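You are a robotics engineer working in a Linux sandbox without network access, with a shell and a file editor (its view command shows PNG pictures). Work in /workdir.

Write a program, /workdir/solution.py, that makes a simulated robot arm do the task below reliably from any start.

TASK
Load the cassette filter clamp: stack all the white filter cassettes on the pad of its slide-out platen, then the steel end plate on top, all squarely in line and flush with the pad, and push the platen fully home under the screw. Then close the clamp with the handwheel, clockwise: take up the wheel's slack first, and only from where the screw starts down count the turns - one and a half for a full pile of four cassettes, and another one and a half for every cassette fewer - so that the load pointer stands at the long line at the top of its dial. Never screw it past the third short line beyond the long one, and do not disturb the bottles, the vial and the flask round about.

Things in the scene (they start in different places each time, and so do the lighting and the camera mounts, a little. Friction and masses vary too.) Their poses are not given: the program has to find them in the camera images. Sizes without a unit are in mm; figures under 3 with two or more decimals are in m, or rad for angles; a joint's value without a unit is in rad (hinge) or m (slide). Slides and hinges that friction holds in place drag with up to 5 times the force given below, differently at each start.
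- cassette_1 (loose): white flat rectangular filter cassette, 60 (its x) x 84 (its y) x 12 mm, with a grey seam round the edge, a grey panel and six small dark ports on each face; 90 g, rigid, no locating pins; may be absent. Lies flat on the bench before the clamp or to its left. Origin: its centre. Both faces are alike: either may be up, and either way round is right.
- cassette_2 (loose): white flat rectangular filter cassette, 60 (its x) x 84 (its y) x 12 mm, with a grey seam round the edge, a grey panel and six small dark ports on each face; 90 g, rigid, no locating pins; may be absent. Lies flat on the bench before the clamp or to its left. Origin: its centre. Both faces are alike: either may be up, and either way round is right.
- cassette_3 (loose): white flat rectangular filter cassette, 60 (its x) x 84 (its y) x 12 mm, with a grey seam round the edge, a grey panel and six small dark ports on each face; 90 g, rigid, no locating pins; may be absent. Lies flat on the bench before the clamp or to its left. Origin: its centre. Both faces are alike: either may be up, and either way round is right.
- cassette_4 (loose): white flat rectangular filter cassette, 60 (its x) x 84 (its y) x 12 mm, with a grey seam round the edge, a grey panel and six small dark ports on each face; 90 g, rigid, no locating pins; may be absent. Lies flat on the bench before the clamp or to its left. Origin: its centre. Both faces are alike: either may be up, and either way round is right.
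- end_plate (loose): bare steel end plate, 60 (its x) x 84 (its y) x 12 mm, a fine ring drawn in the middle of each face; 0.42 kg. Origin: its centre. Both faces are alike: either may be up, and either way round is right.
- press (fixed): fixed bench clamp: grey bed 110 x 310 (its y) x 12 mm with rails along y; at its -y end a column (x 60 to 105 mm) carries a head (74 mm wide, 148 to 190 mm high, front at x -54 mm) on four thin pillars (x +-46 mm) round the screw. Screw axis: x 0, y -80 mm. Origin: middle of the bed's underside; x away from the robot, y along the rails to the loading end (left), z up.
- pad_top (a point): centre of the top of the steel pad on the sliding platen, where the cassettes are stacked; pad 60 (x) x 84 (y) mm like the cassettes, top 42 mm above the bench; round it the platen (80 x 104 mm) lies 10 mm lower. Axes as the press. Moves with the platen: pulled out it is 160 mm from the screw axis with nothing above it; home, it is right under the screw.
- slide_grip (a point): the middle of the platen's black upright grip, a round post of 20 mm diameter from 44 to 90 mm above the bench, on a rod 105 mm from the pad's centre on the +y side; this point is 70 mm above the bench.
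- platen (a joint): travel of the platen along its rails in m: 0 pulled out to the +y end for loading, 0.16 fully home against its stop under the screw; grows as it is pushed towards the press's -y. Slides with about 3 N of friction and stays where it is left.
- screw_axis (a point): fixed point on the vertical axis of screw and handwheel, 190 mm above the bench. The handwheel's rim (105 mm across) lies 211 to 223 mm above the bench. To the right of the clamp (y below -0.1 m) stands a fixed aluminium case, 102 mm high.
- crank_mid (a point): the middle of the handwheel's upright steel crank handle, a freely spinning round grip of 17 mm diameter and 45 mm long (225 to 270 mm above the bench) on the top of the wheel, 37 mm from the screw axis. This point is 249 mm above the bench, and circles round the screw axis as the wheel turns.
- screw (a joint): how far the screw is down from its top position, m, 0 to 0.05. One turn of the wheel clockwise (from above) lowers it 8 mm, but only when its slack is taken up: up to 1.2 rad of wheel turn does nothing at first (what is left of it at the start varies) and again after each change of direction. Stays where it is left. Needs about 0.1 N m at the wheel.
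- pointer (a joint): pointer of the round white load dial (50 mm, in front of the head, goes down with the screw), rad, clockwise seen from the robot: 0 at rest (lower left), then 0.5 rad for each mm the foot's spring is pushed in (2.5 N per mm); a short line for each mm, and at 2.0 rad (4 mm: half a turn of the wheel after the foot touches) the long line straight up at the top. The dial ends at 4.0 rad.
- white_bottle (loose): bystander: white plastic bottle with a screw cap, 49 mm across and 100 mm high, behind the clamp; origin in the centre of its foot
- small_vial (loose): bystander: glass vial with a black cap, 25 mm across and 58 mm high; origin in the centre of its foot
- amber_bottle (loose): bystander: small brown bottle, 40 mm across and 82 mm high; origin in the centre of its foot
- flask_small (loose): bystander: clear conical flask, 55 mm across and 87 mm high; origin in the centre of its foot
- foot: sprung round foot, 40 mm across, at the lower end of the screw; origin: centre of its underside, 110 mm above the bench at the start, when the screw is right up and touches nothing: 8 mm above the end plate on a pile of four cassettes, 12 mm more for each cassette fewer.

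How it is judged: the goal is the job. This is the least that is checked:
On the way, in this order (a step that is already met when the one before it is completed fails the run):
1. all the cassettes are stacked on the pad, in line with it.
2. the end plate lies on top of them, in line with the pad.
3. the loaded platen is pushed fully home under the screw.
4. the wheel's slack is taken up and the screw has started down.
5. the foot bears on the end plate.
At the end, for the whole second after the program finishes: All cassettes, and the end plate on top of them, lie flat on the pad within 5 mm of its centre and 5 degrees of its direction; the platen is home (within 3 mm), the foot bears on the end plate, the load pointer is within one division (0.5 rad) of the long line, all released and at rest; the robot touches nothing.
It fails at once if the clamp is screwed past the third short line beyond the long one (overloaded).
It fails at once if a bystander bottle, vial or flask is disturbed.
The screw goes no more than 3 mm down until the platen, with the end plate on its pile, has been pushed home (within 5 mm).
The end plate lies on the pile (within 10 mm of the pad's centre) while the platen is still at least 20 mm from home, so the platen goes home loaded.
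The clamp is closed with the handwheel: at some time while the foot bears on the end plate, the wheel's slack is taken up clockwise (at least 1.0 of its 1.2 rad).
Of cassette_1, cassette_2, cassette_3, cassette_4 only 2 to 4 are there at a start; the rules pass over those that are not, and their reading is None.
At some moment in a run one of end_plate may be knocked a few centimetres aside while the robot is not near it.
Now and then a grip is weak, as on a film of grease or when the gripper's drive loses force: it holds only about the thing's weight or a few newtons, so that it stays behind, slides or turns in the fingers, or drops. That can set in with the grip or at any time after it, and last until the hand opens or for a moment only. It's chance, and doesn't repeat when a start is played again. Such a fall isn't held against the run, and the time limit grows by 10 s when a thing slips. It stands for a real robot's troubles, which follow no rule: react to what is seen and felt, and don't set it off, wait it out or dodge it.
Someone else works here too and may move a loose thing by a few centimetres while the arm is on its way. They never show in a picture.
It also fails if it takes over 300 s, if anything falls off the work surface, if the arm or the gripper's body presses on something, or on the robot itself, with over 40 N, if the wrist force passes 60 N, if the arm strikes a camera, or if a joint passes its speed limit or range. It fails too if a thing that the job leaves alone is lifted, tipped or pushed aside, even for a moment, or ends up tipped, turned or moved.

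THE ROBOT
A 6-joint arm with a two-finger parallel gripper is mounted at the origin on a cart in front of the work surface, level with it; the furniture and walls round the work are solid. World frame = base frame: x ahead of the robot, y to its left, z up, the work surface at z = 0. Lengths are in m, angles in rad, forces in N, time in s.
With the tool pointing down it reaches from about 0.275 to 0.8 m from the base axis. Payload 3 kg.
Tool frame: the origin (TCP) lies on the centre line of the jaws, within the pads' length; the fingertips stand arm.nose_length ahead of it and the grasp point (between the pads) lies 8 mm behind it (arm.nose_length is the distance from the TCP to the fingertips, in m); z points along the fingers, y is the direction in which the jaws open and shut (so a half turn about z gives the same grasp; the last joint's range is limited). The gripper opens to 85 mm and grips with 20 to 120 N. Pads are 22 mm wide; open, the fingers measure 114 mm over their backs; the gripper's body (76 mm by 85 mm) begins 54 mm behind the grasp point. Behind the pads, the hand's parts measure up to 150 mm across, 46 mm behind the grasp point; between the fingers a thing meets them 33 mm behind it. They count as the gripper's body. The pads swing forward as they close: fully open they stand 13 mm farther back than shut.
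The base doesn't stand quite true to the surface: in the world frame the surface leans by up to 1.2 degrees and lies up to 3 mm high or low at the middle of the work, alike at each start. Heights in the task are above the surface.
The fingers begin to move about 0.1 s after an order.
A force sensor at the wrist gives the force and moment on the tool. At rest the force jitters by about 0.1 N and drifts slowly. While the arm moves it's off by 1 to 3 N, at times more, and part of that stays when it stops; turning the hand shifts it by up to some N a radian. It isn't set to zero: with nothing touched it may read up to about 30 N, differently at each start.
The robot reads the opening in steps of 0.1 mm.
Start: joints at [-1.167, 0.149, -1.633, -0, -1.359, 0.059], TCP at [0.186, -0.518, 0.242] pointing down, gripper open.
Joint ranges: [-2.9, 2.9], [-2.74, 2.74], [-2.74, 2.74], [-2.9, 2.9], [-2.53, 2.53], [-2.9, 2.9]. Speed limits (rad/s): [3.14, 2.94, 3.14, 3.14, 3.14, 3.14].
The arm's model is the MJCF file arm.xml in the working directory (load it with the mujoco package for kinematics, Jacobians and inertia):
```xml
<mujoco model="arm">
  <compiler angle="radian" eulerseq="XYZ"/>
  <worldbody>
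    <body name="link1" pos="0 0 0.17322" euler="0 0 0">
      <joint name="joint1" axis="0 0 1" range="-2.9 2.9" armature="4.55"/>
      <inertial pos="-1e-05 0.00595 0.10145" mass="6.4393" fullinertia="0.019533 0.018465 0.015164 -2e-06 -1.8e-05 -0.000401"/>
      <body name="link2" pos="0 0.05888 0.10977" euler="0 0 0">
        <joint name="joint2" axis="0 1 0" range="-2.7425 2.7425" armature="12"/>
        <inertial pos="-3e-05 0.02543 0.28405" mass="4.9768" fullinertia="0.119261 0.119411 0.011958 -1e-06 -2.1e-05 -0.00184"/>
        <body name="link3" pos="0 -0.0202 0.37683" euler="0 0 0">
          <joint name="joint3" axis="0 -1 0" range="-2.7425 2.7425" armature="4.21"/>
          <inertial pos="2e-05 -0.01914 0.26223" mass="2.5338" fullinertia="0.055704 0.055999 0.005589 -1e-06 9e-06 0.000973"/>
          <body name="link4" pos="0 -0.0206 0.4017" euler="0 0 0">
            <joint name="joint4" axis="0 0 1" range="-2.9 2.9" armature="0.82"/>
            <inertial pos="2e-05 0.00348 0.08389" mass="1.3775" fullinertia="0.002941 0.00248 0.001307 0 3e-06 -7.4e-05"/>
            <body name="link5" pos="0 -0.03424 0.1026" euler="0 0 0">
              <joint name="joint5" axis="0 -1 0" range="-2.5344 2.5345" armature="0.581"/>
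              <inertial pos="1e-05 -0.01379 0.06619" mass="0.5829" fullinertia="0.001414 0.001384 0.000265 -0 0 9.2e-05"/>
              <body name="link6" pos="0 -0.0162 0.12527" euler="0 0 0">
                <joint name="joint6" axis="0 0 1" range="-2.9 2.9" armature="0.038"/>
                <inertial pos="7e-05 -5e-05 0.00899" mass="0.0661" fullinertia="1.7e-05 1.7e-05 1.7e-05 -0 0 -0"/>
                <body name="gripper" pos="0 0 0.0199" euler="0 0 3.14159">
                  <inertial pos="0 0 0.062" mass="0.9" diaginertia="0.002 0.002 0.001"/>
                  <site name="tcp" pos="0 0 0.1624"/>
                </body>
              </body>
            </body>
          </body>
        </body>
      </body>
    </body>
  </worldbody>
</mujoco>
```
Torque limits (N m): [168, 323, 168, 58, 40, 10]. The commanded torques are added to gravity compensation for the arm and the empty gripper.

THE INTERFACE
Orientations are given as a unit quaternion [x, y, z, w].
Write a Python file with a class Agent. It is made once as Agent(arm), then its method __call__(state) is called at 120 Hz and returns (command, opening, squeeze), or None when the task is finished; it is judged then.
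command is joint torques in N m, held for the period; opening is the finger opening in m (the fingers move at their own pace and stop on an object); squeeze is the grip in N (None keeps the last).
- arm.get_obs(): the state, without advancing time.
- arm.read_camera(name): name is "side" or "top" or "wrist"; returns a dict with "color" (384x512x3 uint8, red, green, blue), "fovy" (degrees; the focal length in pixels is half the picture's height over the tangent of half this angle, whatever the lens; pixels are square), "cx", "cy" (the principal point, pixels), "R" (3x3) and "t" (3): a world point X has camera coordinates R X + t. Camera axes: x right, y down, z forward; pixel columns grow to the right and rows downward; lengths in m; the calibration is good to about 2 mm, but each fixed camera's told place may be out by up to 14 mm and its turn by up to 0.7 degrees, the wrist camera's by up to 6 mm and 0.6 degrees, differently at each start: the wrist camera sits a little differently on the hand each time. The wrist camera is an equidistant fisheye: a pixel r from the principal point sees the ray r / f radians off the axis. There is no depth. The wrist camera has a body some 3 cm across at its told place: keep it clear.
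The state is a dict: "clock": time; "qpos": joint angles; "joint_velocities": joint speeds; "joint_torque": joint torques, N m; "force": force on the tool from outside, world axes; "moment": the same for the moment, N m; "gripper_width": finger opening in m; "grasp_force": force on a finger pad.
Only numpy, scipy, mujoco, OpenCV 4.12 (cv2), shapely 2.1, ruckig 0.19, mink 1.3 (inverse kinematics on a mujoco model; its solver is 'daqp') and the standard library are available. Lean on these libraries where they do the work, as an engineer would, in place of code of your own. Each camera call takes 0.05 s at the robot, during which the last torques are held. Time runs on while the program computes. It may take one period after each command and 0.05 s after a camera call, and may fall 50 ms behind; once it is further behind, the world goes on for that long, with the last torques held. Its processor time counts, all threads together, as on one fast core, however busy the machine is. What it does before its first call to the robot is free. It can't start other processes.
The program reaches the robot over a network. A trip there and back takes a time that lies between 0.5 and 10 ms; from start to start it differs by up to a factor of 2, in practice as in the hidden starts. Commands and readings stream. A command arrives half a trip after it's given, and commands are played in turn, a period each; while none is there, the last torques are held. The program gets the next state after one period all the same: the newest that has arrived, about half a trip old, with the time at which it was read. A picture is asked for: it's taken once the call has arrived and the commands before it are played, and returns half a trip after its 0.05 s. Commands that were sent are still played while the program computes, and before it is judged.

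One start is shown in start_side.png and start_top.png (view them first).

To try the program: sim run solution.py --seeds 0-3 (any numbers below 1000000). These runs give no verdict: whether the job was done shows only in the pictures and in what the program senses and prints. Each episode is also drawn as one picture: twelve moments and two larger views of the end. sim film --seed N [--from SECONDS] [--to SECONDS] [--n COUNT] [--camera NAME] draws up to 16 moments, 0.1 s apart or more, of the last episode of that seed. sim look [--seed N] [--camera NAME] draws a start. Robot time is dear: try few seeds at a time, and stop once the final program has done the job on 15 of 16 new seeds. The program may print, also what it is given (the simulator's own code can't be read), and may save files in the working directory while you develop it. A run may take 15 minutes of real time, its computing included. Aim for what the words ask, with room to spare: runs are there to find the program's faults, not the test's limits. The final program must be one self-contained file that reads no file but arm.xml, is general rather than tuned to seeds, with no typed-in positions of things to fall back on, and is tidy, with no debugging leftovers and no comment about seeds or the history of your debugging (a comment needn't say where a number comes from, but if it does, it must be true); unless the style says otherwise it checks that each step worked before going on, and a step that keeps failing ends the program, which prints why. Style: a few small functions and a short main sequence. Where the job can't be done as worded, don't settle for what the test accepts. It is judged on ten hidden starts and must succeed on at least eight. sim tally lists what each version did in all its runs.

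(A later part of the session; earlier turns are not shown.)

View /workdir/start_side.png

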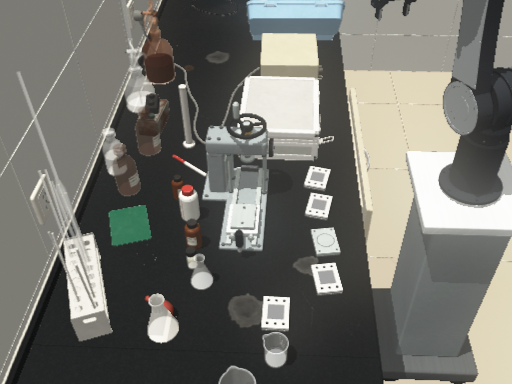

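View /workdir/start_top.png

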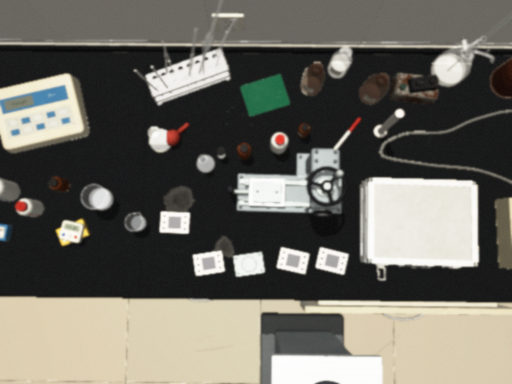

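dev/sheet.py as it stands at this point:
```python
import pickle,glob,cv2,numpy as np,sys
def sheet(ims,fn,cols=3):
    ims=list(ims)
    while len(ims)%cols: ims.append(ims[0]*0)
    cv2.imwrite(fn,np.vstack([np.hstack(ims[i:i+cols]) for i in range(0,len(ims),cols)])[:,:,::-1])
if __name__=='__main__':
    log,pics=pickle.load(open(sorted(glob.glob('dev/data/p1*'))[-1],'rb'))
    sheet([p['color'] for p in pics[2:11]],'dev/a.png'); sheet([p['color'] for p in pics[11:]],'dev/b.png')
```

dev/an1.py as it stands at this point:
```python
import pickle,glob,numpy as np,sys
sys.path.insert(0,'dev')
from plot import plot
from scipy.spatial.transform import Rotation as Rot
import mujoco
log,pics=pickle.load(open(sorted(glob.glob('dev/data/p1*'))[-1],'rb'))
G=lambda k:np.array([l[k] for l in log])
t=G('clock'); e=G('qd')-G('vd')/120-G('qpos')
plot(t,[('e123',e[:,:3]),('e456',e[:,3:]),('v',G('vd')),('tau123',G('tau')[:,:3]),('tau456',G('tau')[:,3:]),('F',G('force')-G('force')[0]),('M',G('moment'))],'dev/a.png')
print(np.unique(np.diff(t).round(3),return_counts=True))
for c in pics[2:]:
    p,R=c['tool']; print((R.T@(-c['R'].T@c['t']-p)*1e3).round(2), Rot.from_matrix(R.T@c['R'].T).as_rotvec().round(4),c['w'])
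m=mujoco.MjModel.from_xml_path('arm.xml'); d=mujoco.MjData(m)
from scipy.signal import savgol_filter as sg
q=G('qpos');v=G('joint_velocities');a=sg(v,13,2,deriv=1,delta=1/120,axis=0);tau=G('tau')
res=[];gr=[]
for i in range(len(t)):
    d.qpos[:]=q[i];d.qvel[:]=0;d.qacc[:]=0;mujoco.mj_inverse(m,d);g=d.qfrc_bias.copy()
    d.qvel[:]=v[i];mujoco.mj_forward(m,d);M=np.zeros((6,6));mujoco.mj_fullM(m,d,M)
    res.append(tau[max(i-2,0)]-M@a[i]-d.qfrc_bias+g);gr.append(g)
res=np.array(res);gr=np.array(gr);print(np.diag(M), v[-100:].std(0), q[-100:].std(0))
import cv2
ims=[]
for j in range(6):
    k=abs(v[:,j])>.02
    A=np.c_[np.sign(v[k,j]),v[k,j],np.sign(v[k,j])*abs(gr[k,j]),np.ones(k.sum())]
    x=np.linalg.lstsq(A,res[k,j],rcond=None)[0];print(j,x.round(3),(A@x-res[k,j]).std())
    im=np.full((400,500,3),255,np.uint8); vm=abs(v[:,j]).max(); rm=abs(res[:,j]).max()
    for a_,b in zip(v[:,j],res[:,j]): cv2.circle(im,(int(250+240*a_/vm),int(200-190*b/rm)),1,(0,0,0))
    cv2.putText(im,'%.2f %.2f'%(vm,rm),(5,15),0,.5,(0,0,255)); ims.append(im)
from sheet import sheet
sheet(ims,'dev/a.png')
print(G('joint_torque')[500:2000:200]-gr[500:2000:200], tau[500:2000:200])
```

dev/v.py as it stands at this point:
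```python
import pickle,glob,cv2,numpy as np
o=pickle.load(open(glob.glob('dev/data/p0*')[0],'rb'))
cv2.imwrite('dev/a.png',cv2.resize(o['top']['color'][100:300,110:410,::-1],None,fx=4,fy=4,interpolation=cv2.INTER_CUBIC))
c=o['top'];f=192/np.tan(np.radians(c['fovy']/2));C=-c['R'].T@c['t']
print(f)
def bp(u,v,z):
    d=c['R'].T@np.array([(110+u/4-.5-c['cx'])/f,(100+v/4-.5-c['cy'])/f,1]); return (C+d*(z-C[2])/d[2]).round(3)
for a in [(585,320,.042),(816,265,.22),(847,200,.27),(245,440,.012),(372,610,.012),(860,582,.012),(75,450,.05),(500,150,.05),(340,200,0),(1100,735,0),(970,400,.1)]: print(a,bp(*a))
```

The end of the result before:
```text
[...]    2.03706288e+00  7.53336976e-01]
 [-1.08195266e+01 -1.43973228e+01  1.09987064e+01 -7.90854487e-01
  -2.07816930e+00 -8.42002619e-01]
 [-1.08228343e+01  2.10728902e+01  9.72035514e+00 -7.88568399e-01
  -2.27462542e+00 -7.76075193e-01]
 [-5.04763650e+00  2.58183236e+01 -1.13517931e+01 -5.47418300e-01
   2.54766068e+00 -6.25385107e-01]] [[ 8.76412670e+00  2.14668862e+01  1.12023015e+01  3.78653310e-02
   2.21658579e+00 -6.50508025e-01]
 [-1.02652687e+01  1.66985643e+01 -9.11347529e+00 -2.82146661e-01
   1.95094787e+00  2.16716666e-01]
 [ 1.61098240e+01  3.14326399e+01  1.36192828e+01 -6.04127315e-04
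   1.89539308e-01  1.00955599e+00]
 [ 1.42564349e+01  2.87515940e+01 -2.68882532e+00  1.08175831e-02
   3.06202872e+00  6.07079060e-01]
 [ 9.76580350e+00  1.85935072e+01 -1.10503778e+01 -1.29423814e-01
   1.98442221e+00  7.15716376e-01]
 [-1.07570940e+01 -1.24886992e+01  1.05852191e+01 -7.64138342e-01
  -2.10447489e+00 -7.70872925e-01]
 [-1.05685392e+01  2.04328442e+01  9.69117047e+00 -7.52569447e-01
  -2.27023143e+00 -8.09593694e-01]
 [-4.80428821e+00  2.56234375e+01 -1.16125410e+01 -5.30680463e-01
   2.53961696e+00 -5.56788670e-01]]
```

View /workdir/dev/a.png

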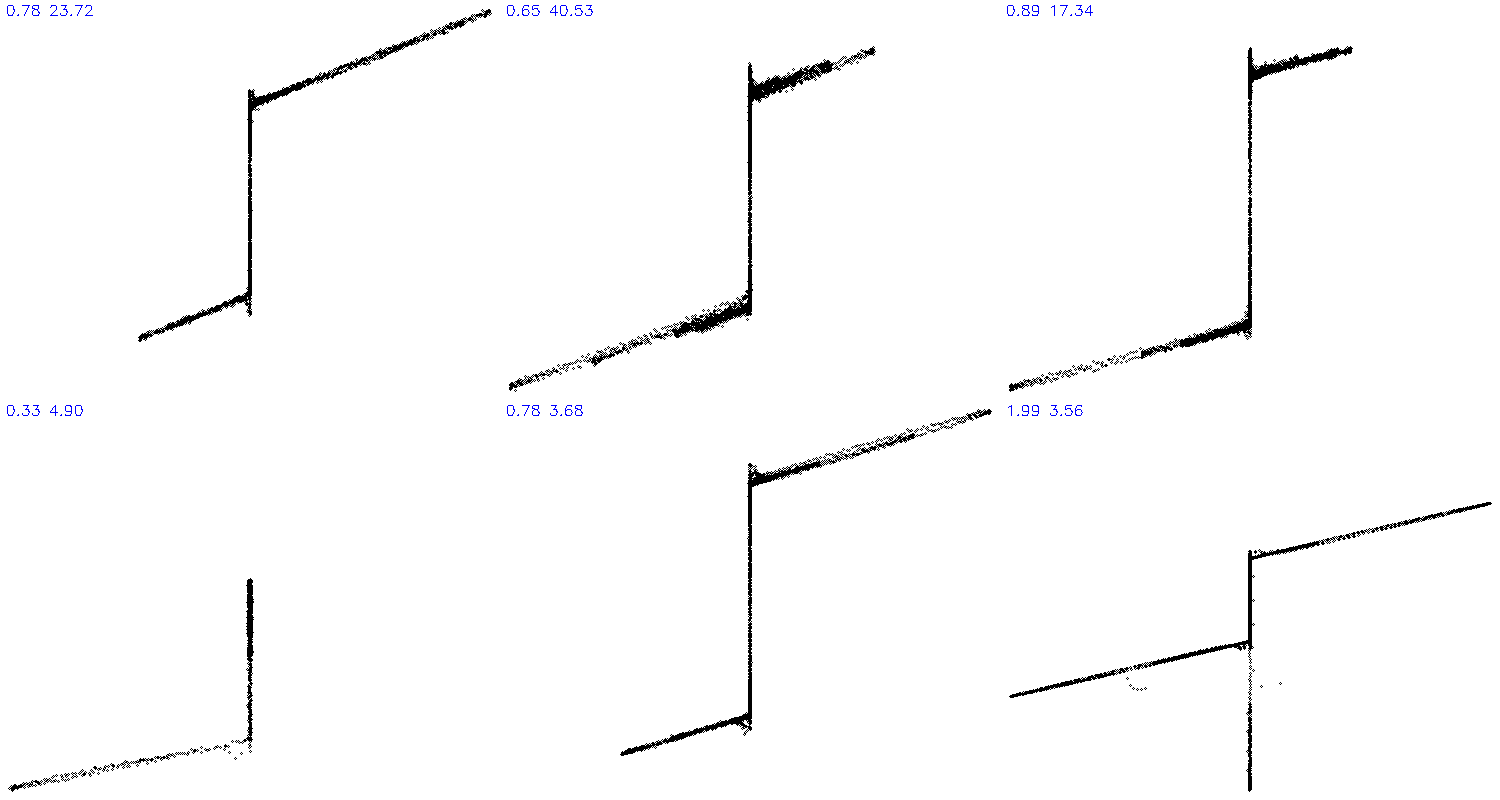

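```bash
cd /workdir; python dev/an1.py | sed -n 17,25p; cat > dev/v2.py <<'E'
import pickle,glob,cv2,numpy as np,sys
sys.path.insert(0,'dev')
from sheet import sheet
log,pics=pickle.load(open(sorted(glob.glob('dev/data/p1*'))[-1],'rb'))
def crop(i,x,y,w=160,k=4): return cv2.resize(pics[i]['color'][y:y+w,x:x+w],None,fx=k*160/w,fy=k*160/w,interpolation=cv2.INTER_CUBIC)
sheet([crop(8,170,120,200),crop(13,190,140),crop(15,130,180),crop(5,180,160),crop(14,150,160,200),crop(2,340,170)],'dev/a.png')
E
python dev/v2.py
```

View /workdir/dev/a.png

```text
[ 5.1380735  13.12020168  5.3788462   0.84581621  0.62677372  0.039017  ] [0.0010376  0.00083078 0.00091401 0.00101891 0.00090089 0.00150921] [1.20069279e-06 1.21929990e-06 1.18425764e-06 1.27019308e-06
 1.13576240e-06 3.58263924e-05]
0 [11.884 15.027  0.    -0.03 ] 0.1965696460914812
1 [ 2.0516e+01  2.7973e+01  8.4000e-02 -1.1000e-02] 0.4325762874521445
2 [ 1.0151e+01  6.4250e+00  6.3000e-02 -5.0000e-03] 0.18072689052148175
3 [ 1.726  3.653  0.203 -1.726] 0.03797302459212159
4 [ 2.255e+00  1.725e+00  9.500e-02 -2.000e-03] 0.026154422818818513
5 [ 7.710000e-01  5.210000e-01 -1.822943e+03 -8.000000e-03] 0.13252983508950114
[[ 8.83901959e+00  2.16316995e+01  1.12842501e+01  3.17596036e-02
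```

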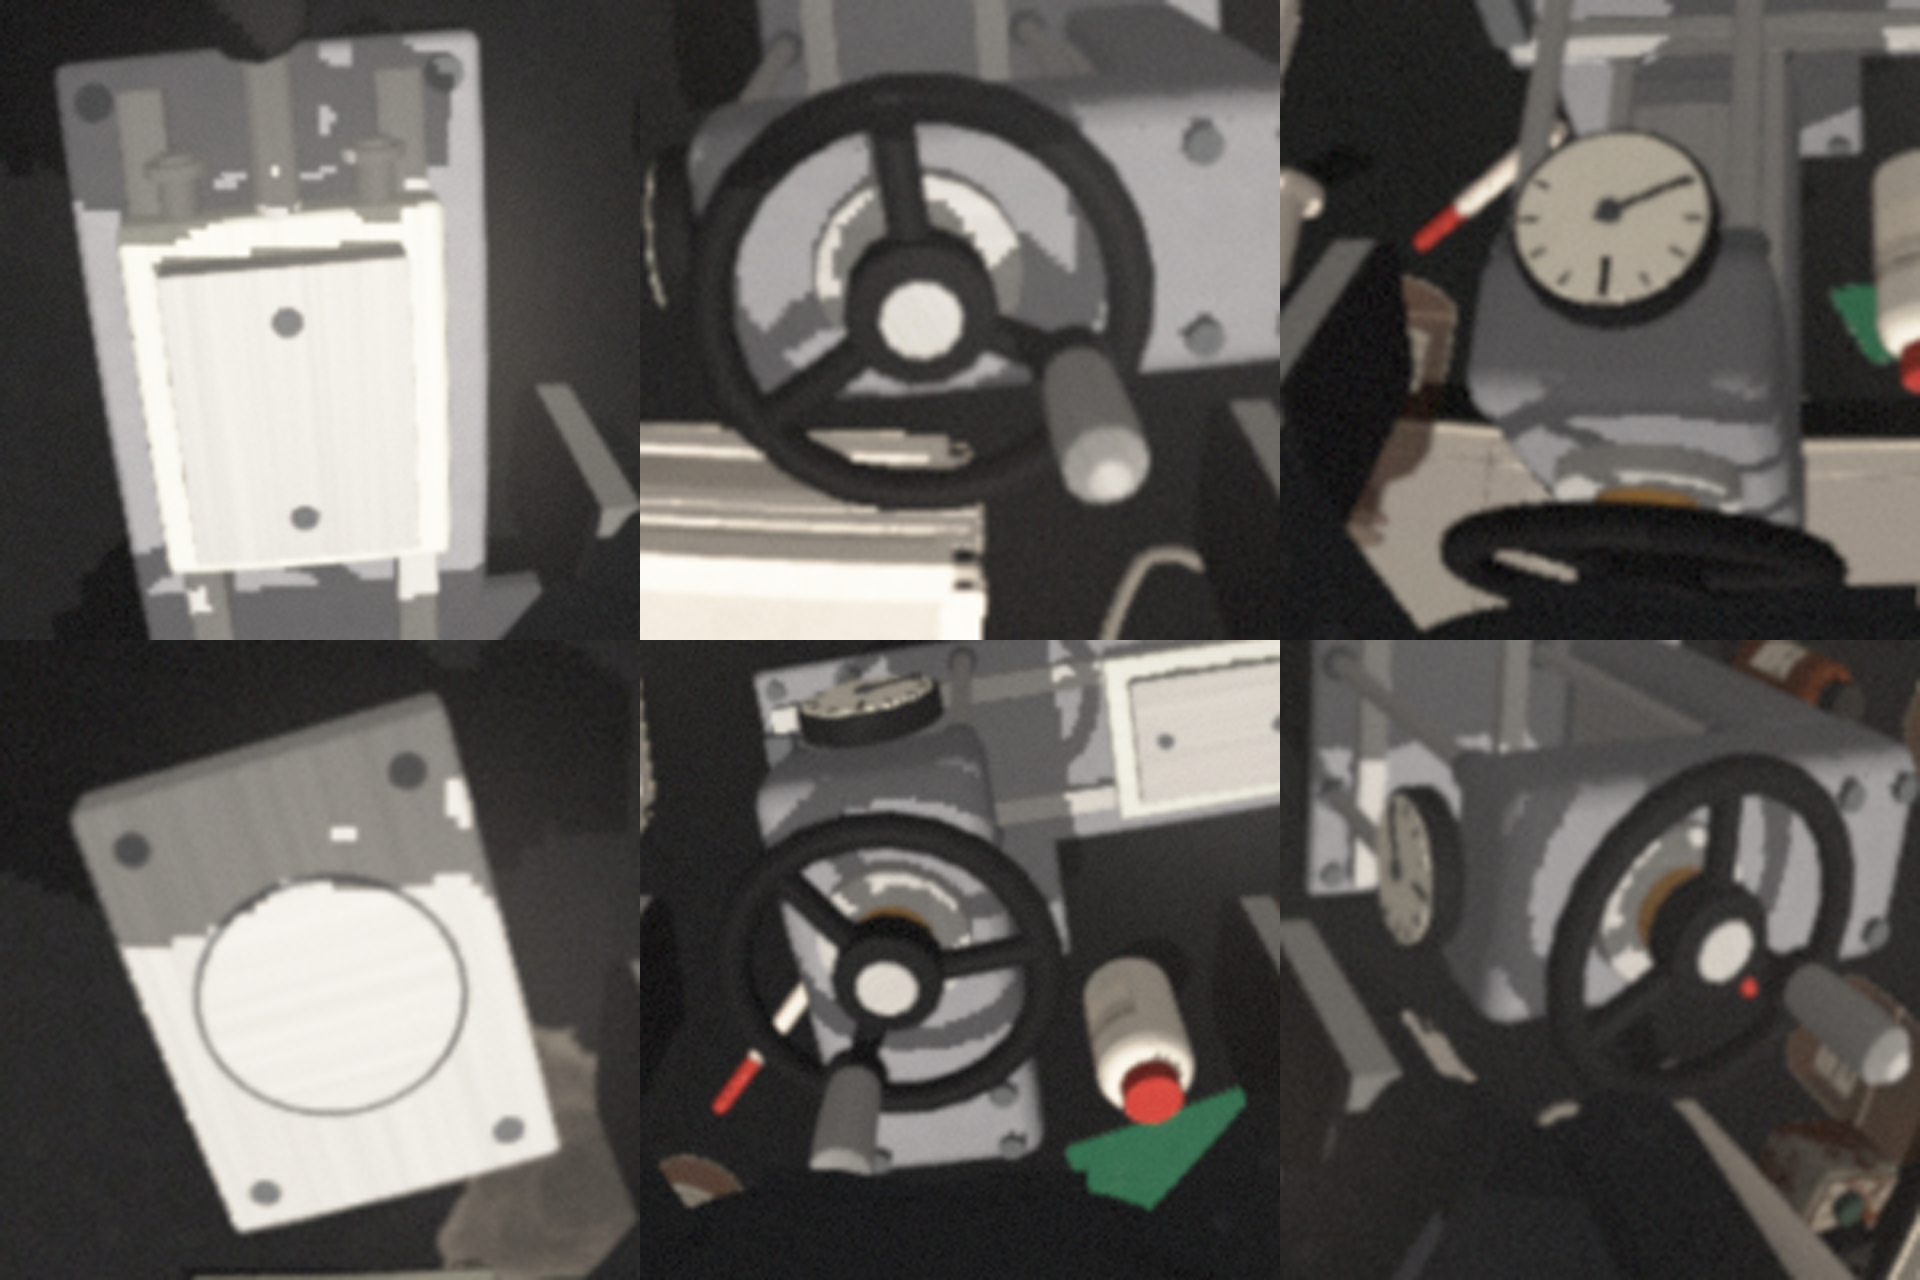

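```bash
cd /workdir; cat > dev/d1.py <<'E'
import pickle,glob,cv2,numpy as np,sys,time
sys.path.insert(0,'dev')
from sheet import sheet
log,pics=pickle.load(open(sorted(glob.glob('dev/data/p1*'))[-1],'rb'))
def dots(img):
    g=cv2.resize(cv2.cvtColor(img,cv2.COLOR_RGB2GRAY),None,fx=2,fy=2,interpolation=cv2.INTER_CUBIC)
    P=cv2.SimpleBlobDetector_Params()
    P.minThreshold,P.maxThreshold,P.thresholdStep=50,240,10
    P.minRepeatability=2;P.minDistBetweenBlobs=4
    P.minArea,P.maxArea=10,900
    P.filterByInertia=True;P.minInertiaRatio=.25;P.minConvexity=.88
    k=cv2.SimpleBlobDetector_create(P).detect(g)
    return np.array([[(a.pt[0]-.5)/2,(a.pt[1]-.5)/2,a.size/2] for a in k])
if __name__=='__main__':
  ims=[]
  for i in [2,3,4,6,7,12]:
    t=time.process_time();D=dots(pics[i]['color']);print(len(D),time.process_time()-t)
    im=cv2.resize(pics[i]['color'],None,fx=1.5,fy=1.5)
    for x,y,s in D: cv2.circle(im,(int(x*1.5+.5),int(y*1.5+.5)),int(s*.75+3),(255,0,0))
    ims.append(im)
  sheet(ims,'dev/a.png',2)
E
python dev/d1.py
```

View /workdir/dev/a.png

```text
32 0.04322693599999994
23 0.03523626199999996
26 0.038260901000000014
29 0.036964494000000014
24 0.03748554999999998
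54 0.03603986800000003
```

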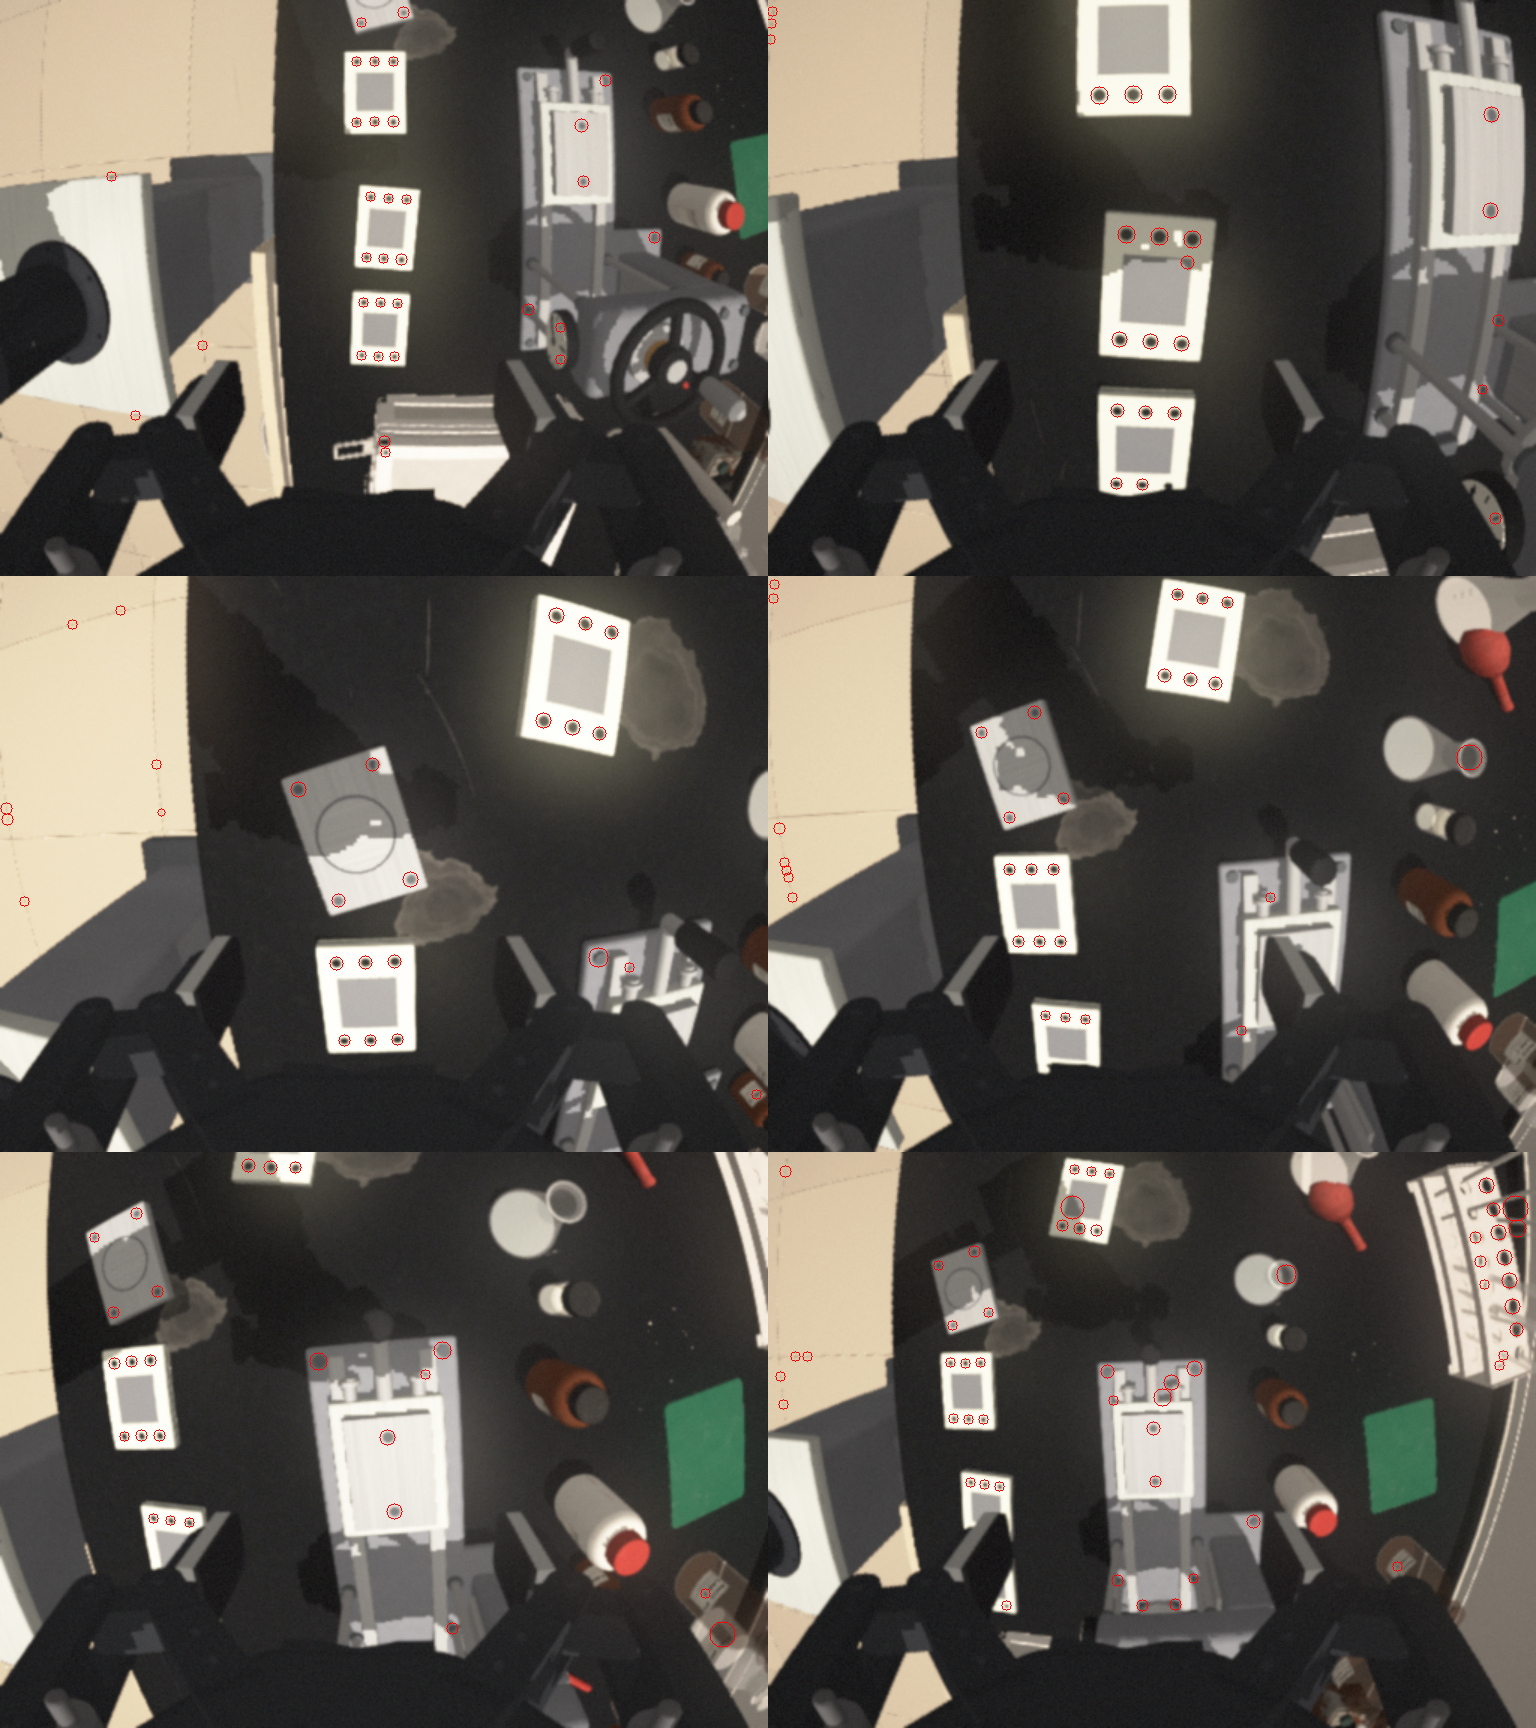

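```bash
cd /workdir; cat > dev/d2.py <<'E'
import sys;sys.path.insert(0,'dev')
from d1 import *
from scipy.optimize import least_squares
from scipy.spatial.transform import Rotation as Rot
np.set_printoptions(suppress=True,precision=2,linewidth=150)
W=pics[2:]; D=[dots(c['color'])[:,:2] for c in W]
f=192/np.tan(np.radians(W[0]['fovy']/2)); cc=np.array([W[0]['cx'],W[0]['cy']])
def proj(c,X,k):
    Y=(X@c['R'].T+c['t'])@Rot.from_rotvec(k[:3]).as_matrix().T+k[3:6]; r=np.hypot(Y[:,0],Y[:,1])
    return cc+f*Y[:,:2]*(np.arctan2(r,Y[:,2])/r)[:,None]
def bp(c,uv,z):
    a=(uv-cc)/f; r=np.linalg.norm(a,axis=1)[:,None]; d=np.c_[a*np.sin(r)/r,np.cos(r)]@c['R']; C=-c['R'].T@c['t']
    return C+d*((z-C[2])/d[:,2])[:,None]
X=[]
for i in [0,4,10]:
  for z,box in [(.012,(.35,.56,-.05,.52)),(.042,(.59,.62,.17,.24))]:
    for x in bp(W[i],D[i],z):
        if box[0]<x[0]<box[1] and box[2]<x[1]<box[3] and all(np.linalg.norm(x-y)>.011 for y in X): X.append(x)
X=np.array(X);k=np.zeros(6)
for tol in [7,4,2.5,2]:
    obs=[]
    for c,d in zip(W,D):
        dd=np.linalg.norm(proj(c,X,k)[:,None]-d,axis=2); ok=dd.min(1)<tol; obs.append((np.where(ok)[0],d[dd.argmin(1)[ok]]))
    X0=X.copy()
    def res(x): return np.concatenate([(proj(c,x[6:].reshape(-1,3)[i],x)-u).ravel() for c,(i,u) in zip(W,obs)]+[(x[6:]-X0.ravel())*3])
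    r=least_squares(res,np.r_[k,X.ravel()],loss='soft_l1',f_scale=.3,x_scale=.001);k=r.x[:6];X=r.x[6:].reshape(-1,3)
    print(k*1e3,np.median(abs(r.fun[:-X.size])),r.fun[:-X.size].std())
n=np.bincount(np.concatenate([o[0] for o in obs]),minlength=len(X))
print([round(float((proj(c,X[i],k)-u).std()),2) for c,(i,u) in zip(W,obs)])
from scipy.cluster.hierarchy import fclusterdata
X=X[n>=3]
print(X*1e3)
for c in [(.414,.007),(.414,.115),(.40,.25),(.4,.366),(.527,.458),(.608,.206)]:
    P=X[np.linalg.norm(X[:,:2]-c,axis=1)<.055];P=P-P.mean(0);u,s,v=np.linalg.svd(P);print(c,(P@v.T*1e3).T)
B=X[X[:,2]<.03];print(np.linalg.lstsq(np.c_[B[:,:2]-[.5,.2],np.ones(len(B))],B[:,2],rcond=None)[0]*1e3)
np.save('dev/k.npy',k)
E
python dev/d2.py
```

```text
[-2.1  -1.87 -4.29 -4.46  1.96  0.79] 0.039918214292725906 1.168557279100418
[-1.71 -1.6  -4.53 -4.67  2.15  0.69] 0.03273713094449704 0.11216459596855866
[-1.71 -1.6  -4.53 -4.67  2.15  0.69] 0.03273735506621733 0.11216460048322947
[-1.71 -1.6  -4.53 -4.67  2.15  0.69] 0.0327373550280754 0.11216460049458259
[0.04, 0.04, 0.28, 0.05, 0.17, 0.09, 0.11, 0.07, 0.13, 0.12, 0.05, 0.04, 0.1, 0.06, 0.06]
[[406.09  19.75  11.41]
 [430.84 268.4    9.78]
 [422.36 -42.74  11.74]
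 [442.12  18.7   11.37]
 [424.09  19.24  11.37]
 [444.24  66.81  11.07]
 [426.24  67.71  10.86]
 [408.32  68.72  10.9 ]
 [429.68 129.66  10.68]
 [411.63 130.66  10.46]
 [432.33 206.42  10.08]
 [414.3  206.03  10.1 ]
 [396.31 205.64  10.17]
 [412.88 268.03   9.74]
 [394.91 267.61   9.8 ]
 [404.34 -42.27  11.68]
 [447.63 128.73  10.71]
 [440.37 -43.22  11.76]
 [398.3  308.93   9.51]
 [440.42 321.45   9.34]
 [617.04 215.17  40.1 ]
 [421.06 386.52   8.83]
 [514.78 411.67   8.8 ]
 [559.26 467.9    8.44]
 [541.4  470.47   8.46]
 [523.64 473.06   8.32]
 [550.32 406.47   8.95]
 [532.55 409.07   8.85]
 [378.93 374.02   8.88]]
(0.414, 0.007) [[ 21.95 -36.01  28.15  25.06 -39.16]
 [-18.48   9.98  17.03  -0.74  -7.77]
 [ -0.02  -0.03   0.01   0.01   0.03]]
(0.414, 0.115) [[ 36.07  39.14 -25.06 -21.96 -28.2 ]
 [  9.94  -7.74  -0.7  -18.51  17.  ]
 [  0.07  -0.07  -0.06   0.07  -0.  ]]
(0.4, 0.25) [[ 30.97 -31.03 -31.01 -30.97  31.02  31.02]
 [-17.98 -18.01   0.02  18.02  -0.01  17.96]
 [  0.03  -0.01  -0.02   0.03  -0.03  -0.  ]]
(0.4, 0.366) [[-21.97  21.97]
 [ -0.     0.  ]
 [  0.    -0.  ]]
(0.527, 0.458) [[-39.12  28.16  25.05  21.98 -36.06]
 [ -7.76  17.02  -0.75 -18.44   9.94]
 [ -0.     0.03  -0.05   0.03   0.  ]]
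(0.608, 0.206) [[0.]
 [0.]
 [0.]]
[ 0.65 -6.59 10.2 ]
```

```bash
cd /workdir; sed -i 's/(.59,.62,.17,.24)/(.60,.635,.15,.235)/; s/(.35,.56,-.05,.52)/(.35,.57,-.05,.52)/; s/for i in \[0,4,10\]/for i in [4,0,10]/' dev/d2.py; cat >> dev/d2.py <<'E'
pad=X[X[:,2]>.03];print(pad*1e3,np.linalg.norm(pad[0]-pad[1]))
pl=np.linalg.lstsq(np.c_[B[:,:2]-[.5,.2],np.ones(len(B))],B[:,2],rcond=None)[0]
z=np.array([-pl[0],-pl[1],1]);z/=np.linalg.norm(z);y=pad[pad[:,1].argmax()]-pad[pad[:,1].argmin()];y-=z*(y@z);y/=np.linalg.norm(y);R=np.c_[np.cross(y,z),y,z]
O=pad.mean(0)+R@[0,-.16,-.042]; print('pad h',pad.mean(0)[2]-(pl@np.r_[pad.mean(0)[:2]-[.5,.2],1]-.012))
def ortho(c,o,a,b,half,n=600):
    s=np.linspace(-half,half,n);P=O+(np.array(o)+s[None,:,None]*np.array(a)+s[:,None,None]*np.array(b))@R.T
    u=proj(c,P.reshape(-1,3),k).reshape(n,n,2).astype('f'); im=cv2.remap(c['color'],u,None,cv2.INTER_CUBIC)
    for g in np.arange(-.2,.2,.01):
        p=int(round((g+half)/2/half*(n-1))); col=(255,0,0) if abs(g)<1e-6 else (0,200,255)
        if 0<=p<n: im[p,::6]=col; im[::6,p]=col
    return im
def tri(obs):
    r=least_squares(lambda x:np.concatenate([proj(pics[i],x[None],k)[0]-u for i,u in obs]),O+[0,0,.2]);return R.T@(r.x-O)*1e3,r.fun
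print('hub',tri([(13,(190+281/4-.5,140+320/4-.5)),(14,(150+246/3.2-.5,160+348/3.2-.5)),(2,(340+446/4-.5,170+311/4-.5))]))
print('dial',tri([(15,(130+327/4-.5,180+210/4-.5)),(2,(340+118/4-.5,170+230/4-.5))]))
sheet([ortho(pics[7],[0,.16,.042],[1,0,0],[0,-1,0],.06),ortho(pics[13],[0,0,.22],[1,0,0],[0,-1,0],.07),ortho(pics[15],[-.066,0,.15],[0,-1,0],[0,0,-1],.04),
ortho(pics[4],np.r_[(R.T@(np.array([.4097,.3477,.009])-O))],[1,0,0],[0,-1,0],.06),ortho(pics[13],[0,0,.27],[1,0,0],[0,-1,0],.07),ortho(pics[2],[-.066,0,.15],[0,-1,0],[0,0,-1],.04)],'dev/a.png')
E
python dev/d2.py | tail -42
```

View /workdir/dev/a.png

```text
 [541.41 470.48   8.45]
 [523.64 473.07   8.31]
 [550.33 406.48   8.93]
 [532.56 409.08   8.83]
 [398.3  308.94   9.49]
 [378.94 374.03   8.86]
 [406.09  19.75  11.4 ]
 [422.35 -42.74  11.72]
 [442.12  18.7   11.36]
 [424.09  19.24  11.36]
 [444.24  66.82  11.05]
 [426.24  67.72  10.84]
 [408.32  68.72  10.88]
 [404.33 -42.26  11.67]
 [440.36 -43.22  11.75]
 [622.05 159.35  40.39]
 [617.04 215.17  40.08]
 [567.41 263.16   9.96]]
(0.414, 0.007) [[ 21.95 -36.01  28.15  25.06 -39.16]
 [-18.48   9.98  17.03  -0.75  -7.77]
 [ -0.02  -0.03   0.01   0.01   0.03]]
(0.414, 0.115) [[-28.2  -25.06 -21.96  36.07  39.14]
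 [-17.     0.7   18.51  -9.94   7.74]
 [  0.     0.06  -0.06  -0.07   0.07]]
(0.4, 0.25) [[-31.03 -31.01 -30.97  31.02  31.02  30.97]
 [-18.01   0.02  18.02  -0.01  17.96 -17.98]
 [  0.01   0.02  -0.03   0.03   0.    -0.03]]
(0.4, 0.366) [[-21.97  21.97]
 [ -0.     0.  ]
 [ -0.     0.  ]]
(0.527, 0.458) [[-39.12  28.16  25.05  21.98 -36.06]
 [ -7.76  17.02  -0.75 -18.44   9.94]
 [ -0.     0.03  -0.05   0.03   0.  ]]
(0.608, 0.206) [[-28.02  28.02]
 [  0.     0.  ]
 [  0.    -0.  ]]
[ 0.93 -6.64 10.2 ]
[[622.05 159.35  40.39]
 [617.04 215.17  40.08]] 0.05604521189594677
pad h 0.04183564312180084
hub (array([  0.17,  15.18, 224.48]), array([ 0.02,  0.06,  0.19,  0.19, -0.3 ,  0.06]))
dial (array([-70.  ,  14.47, 149.17]), array([ 0.12, -0.06,  0.03,  0.17]))
```

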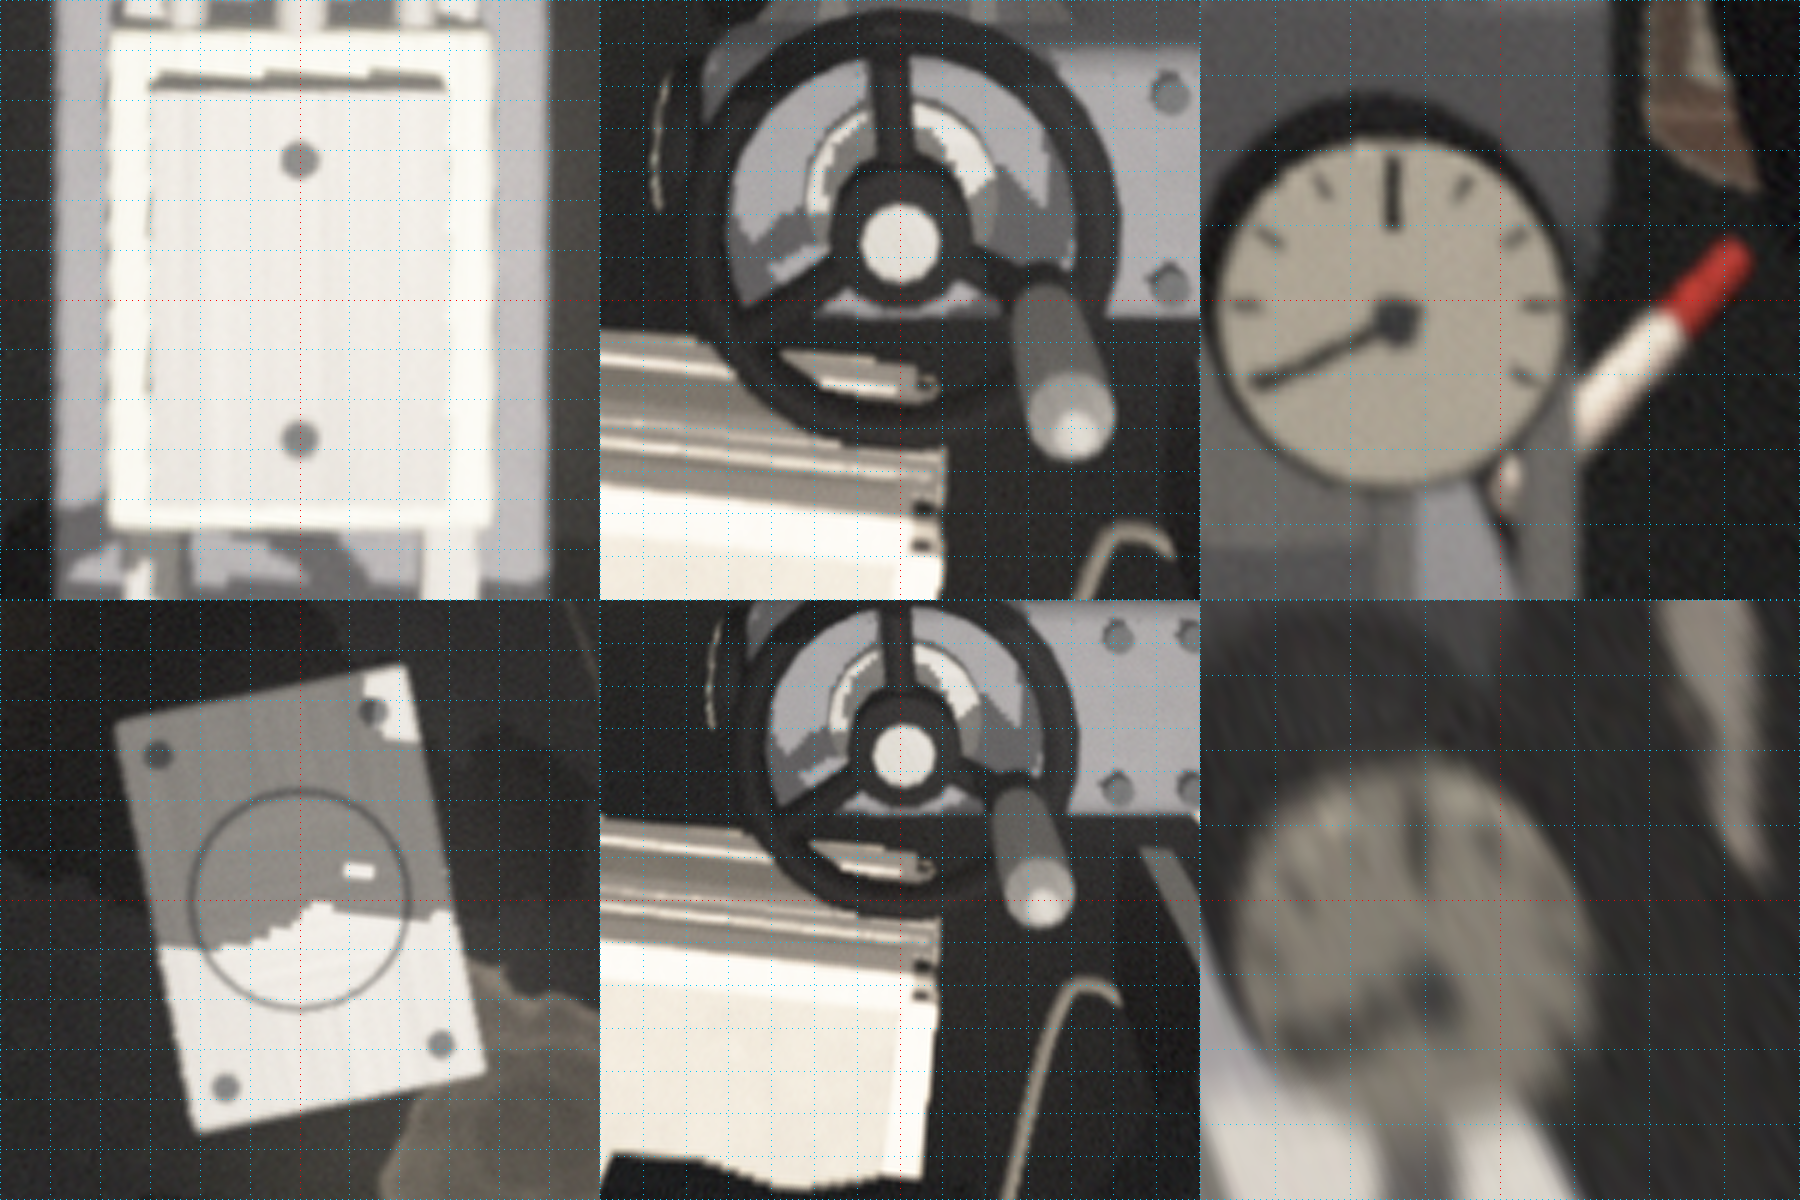

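```bash
cd /workdir; for s in $(seq 0 23); do p=$(sim look --seed $s --camera top | sed 's/picture: //'); cp $p dev/data/top_$s.png; done
cat > dev/t1.py <<'E'
import sys;sys.path.insert(0,'dev')
import pickle,glob,cv2,numpy as np,time
from sheet import sheet
c=pickle.load(open(glob.glob('dev/data/p0*')[0],'rb'))['top'];f=192/np.tan(np.radians(c['fovy']/2))
S=.003
xs=np.arange(.25,.9,S);ys=np.arange(-.5,.7,S)
P=np.stack(np.broadcast_arrays(xs[:,None],ys[None],.03),-1)@c['R'].T+c['t'];uv=(P[...,:2]/P[...,2:]*f+[c['cx'],c['cy']]).astype('f')
a,b=np.mgrid[-40:41,-40:41]*S
ims=[]
for s in range(24):
    im=cv2.remap(cv2.imread(f'dev/data/top_{s}.png')[:,:,::-1].copy(),uv,None,cv2.INTER_LINEAR);g=cv2.cvtColor(im,cv2.COLOR_RGB2GRAY).astype('f')
    out=[]
    for yaw in np.radians(np.arange(-30,31,3)):
        x=a*np.cos(yaw)+b*np.sin(yaw);y=-a*np.sin(yaw)+b*np.cos(yaw)
        T=.5*((abs(x)<.055)&(y<.085))+.5*((abs(x)<.04)&(abs(y)<.052))
        r=cv2.matchTemplate(g,T.astype('f')[12:-12],cv2.TM_CCOEFF_NORMED);out.append(r)
    out=np.array(out);k,i,j=np.unravel_index(out.argmax(),out.shape);m=out.max(0);best=m.max();m[max(i-20,0):i+20,max(j-20,0):j+20]=0
    print(s,round(best,2),round(m.max(),2),-30+3*k,xs[i+28].round(3),ys[j+40].round(3))
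    cv2.circle(im,(j+40,i+28),3,(255,0,0),-1);ims.append(im[:,100:])
sheet(ims,'dev/a.png',6)
E
python dev/t1.py
```

View /workdir/dev/a.png

```text
0 0.88 0.64 -6 0.592 0.151
1 0.93 0.64 6 0.607 0.211
2 0.9 0.64 -3 0.601 0.169
3 0.88 0.65 0 0.589 0.157
4 0.86 0.65 -3 0.589 0.193
5 0.91 0.63 -3 0.598 0.196
6 0.87 0.66 -3 0.604 0.175
7 0.89 0.64 -3 0.616 0.223
8 0.91 0.64 3 0.577 0.211
9 0.9 0.63 3 0.598 0.151
10 0.93 0.64 -3 0.616 0.187
11 0.89 0.64 -6 0.565 0.172
12 0.89 0.64 -6 0.589 0.208
13 0.91 0.68 -3 0.625 0.187
14 0.92 0.64 3 0.58 0.172
15 0.91 0.67 -6 0.604 0.187
16 0.89 0.63 -3 0.604 0.172
17 0.89 0.64 0 0.619 0.16
18 0.89 0.63 -3 0.592 0.175
19 0.91 0.64 -6 0.595 0.214
20 0.84 0.63 0 0.589 0.193
21 0.9 0.66 -6 0.586 0.196
22 0.88 0.65 0 0.568 0.157
23 0.92 0.63 -6 0.61 0.202
```

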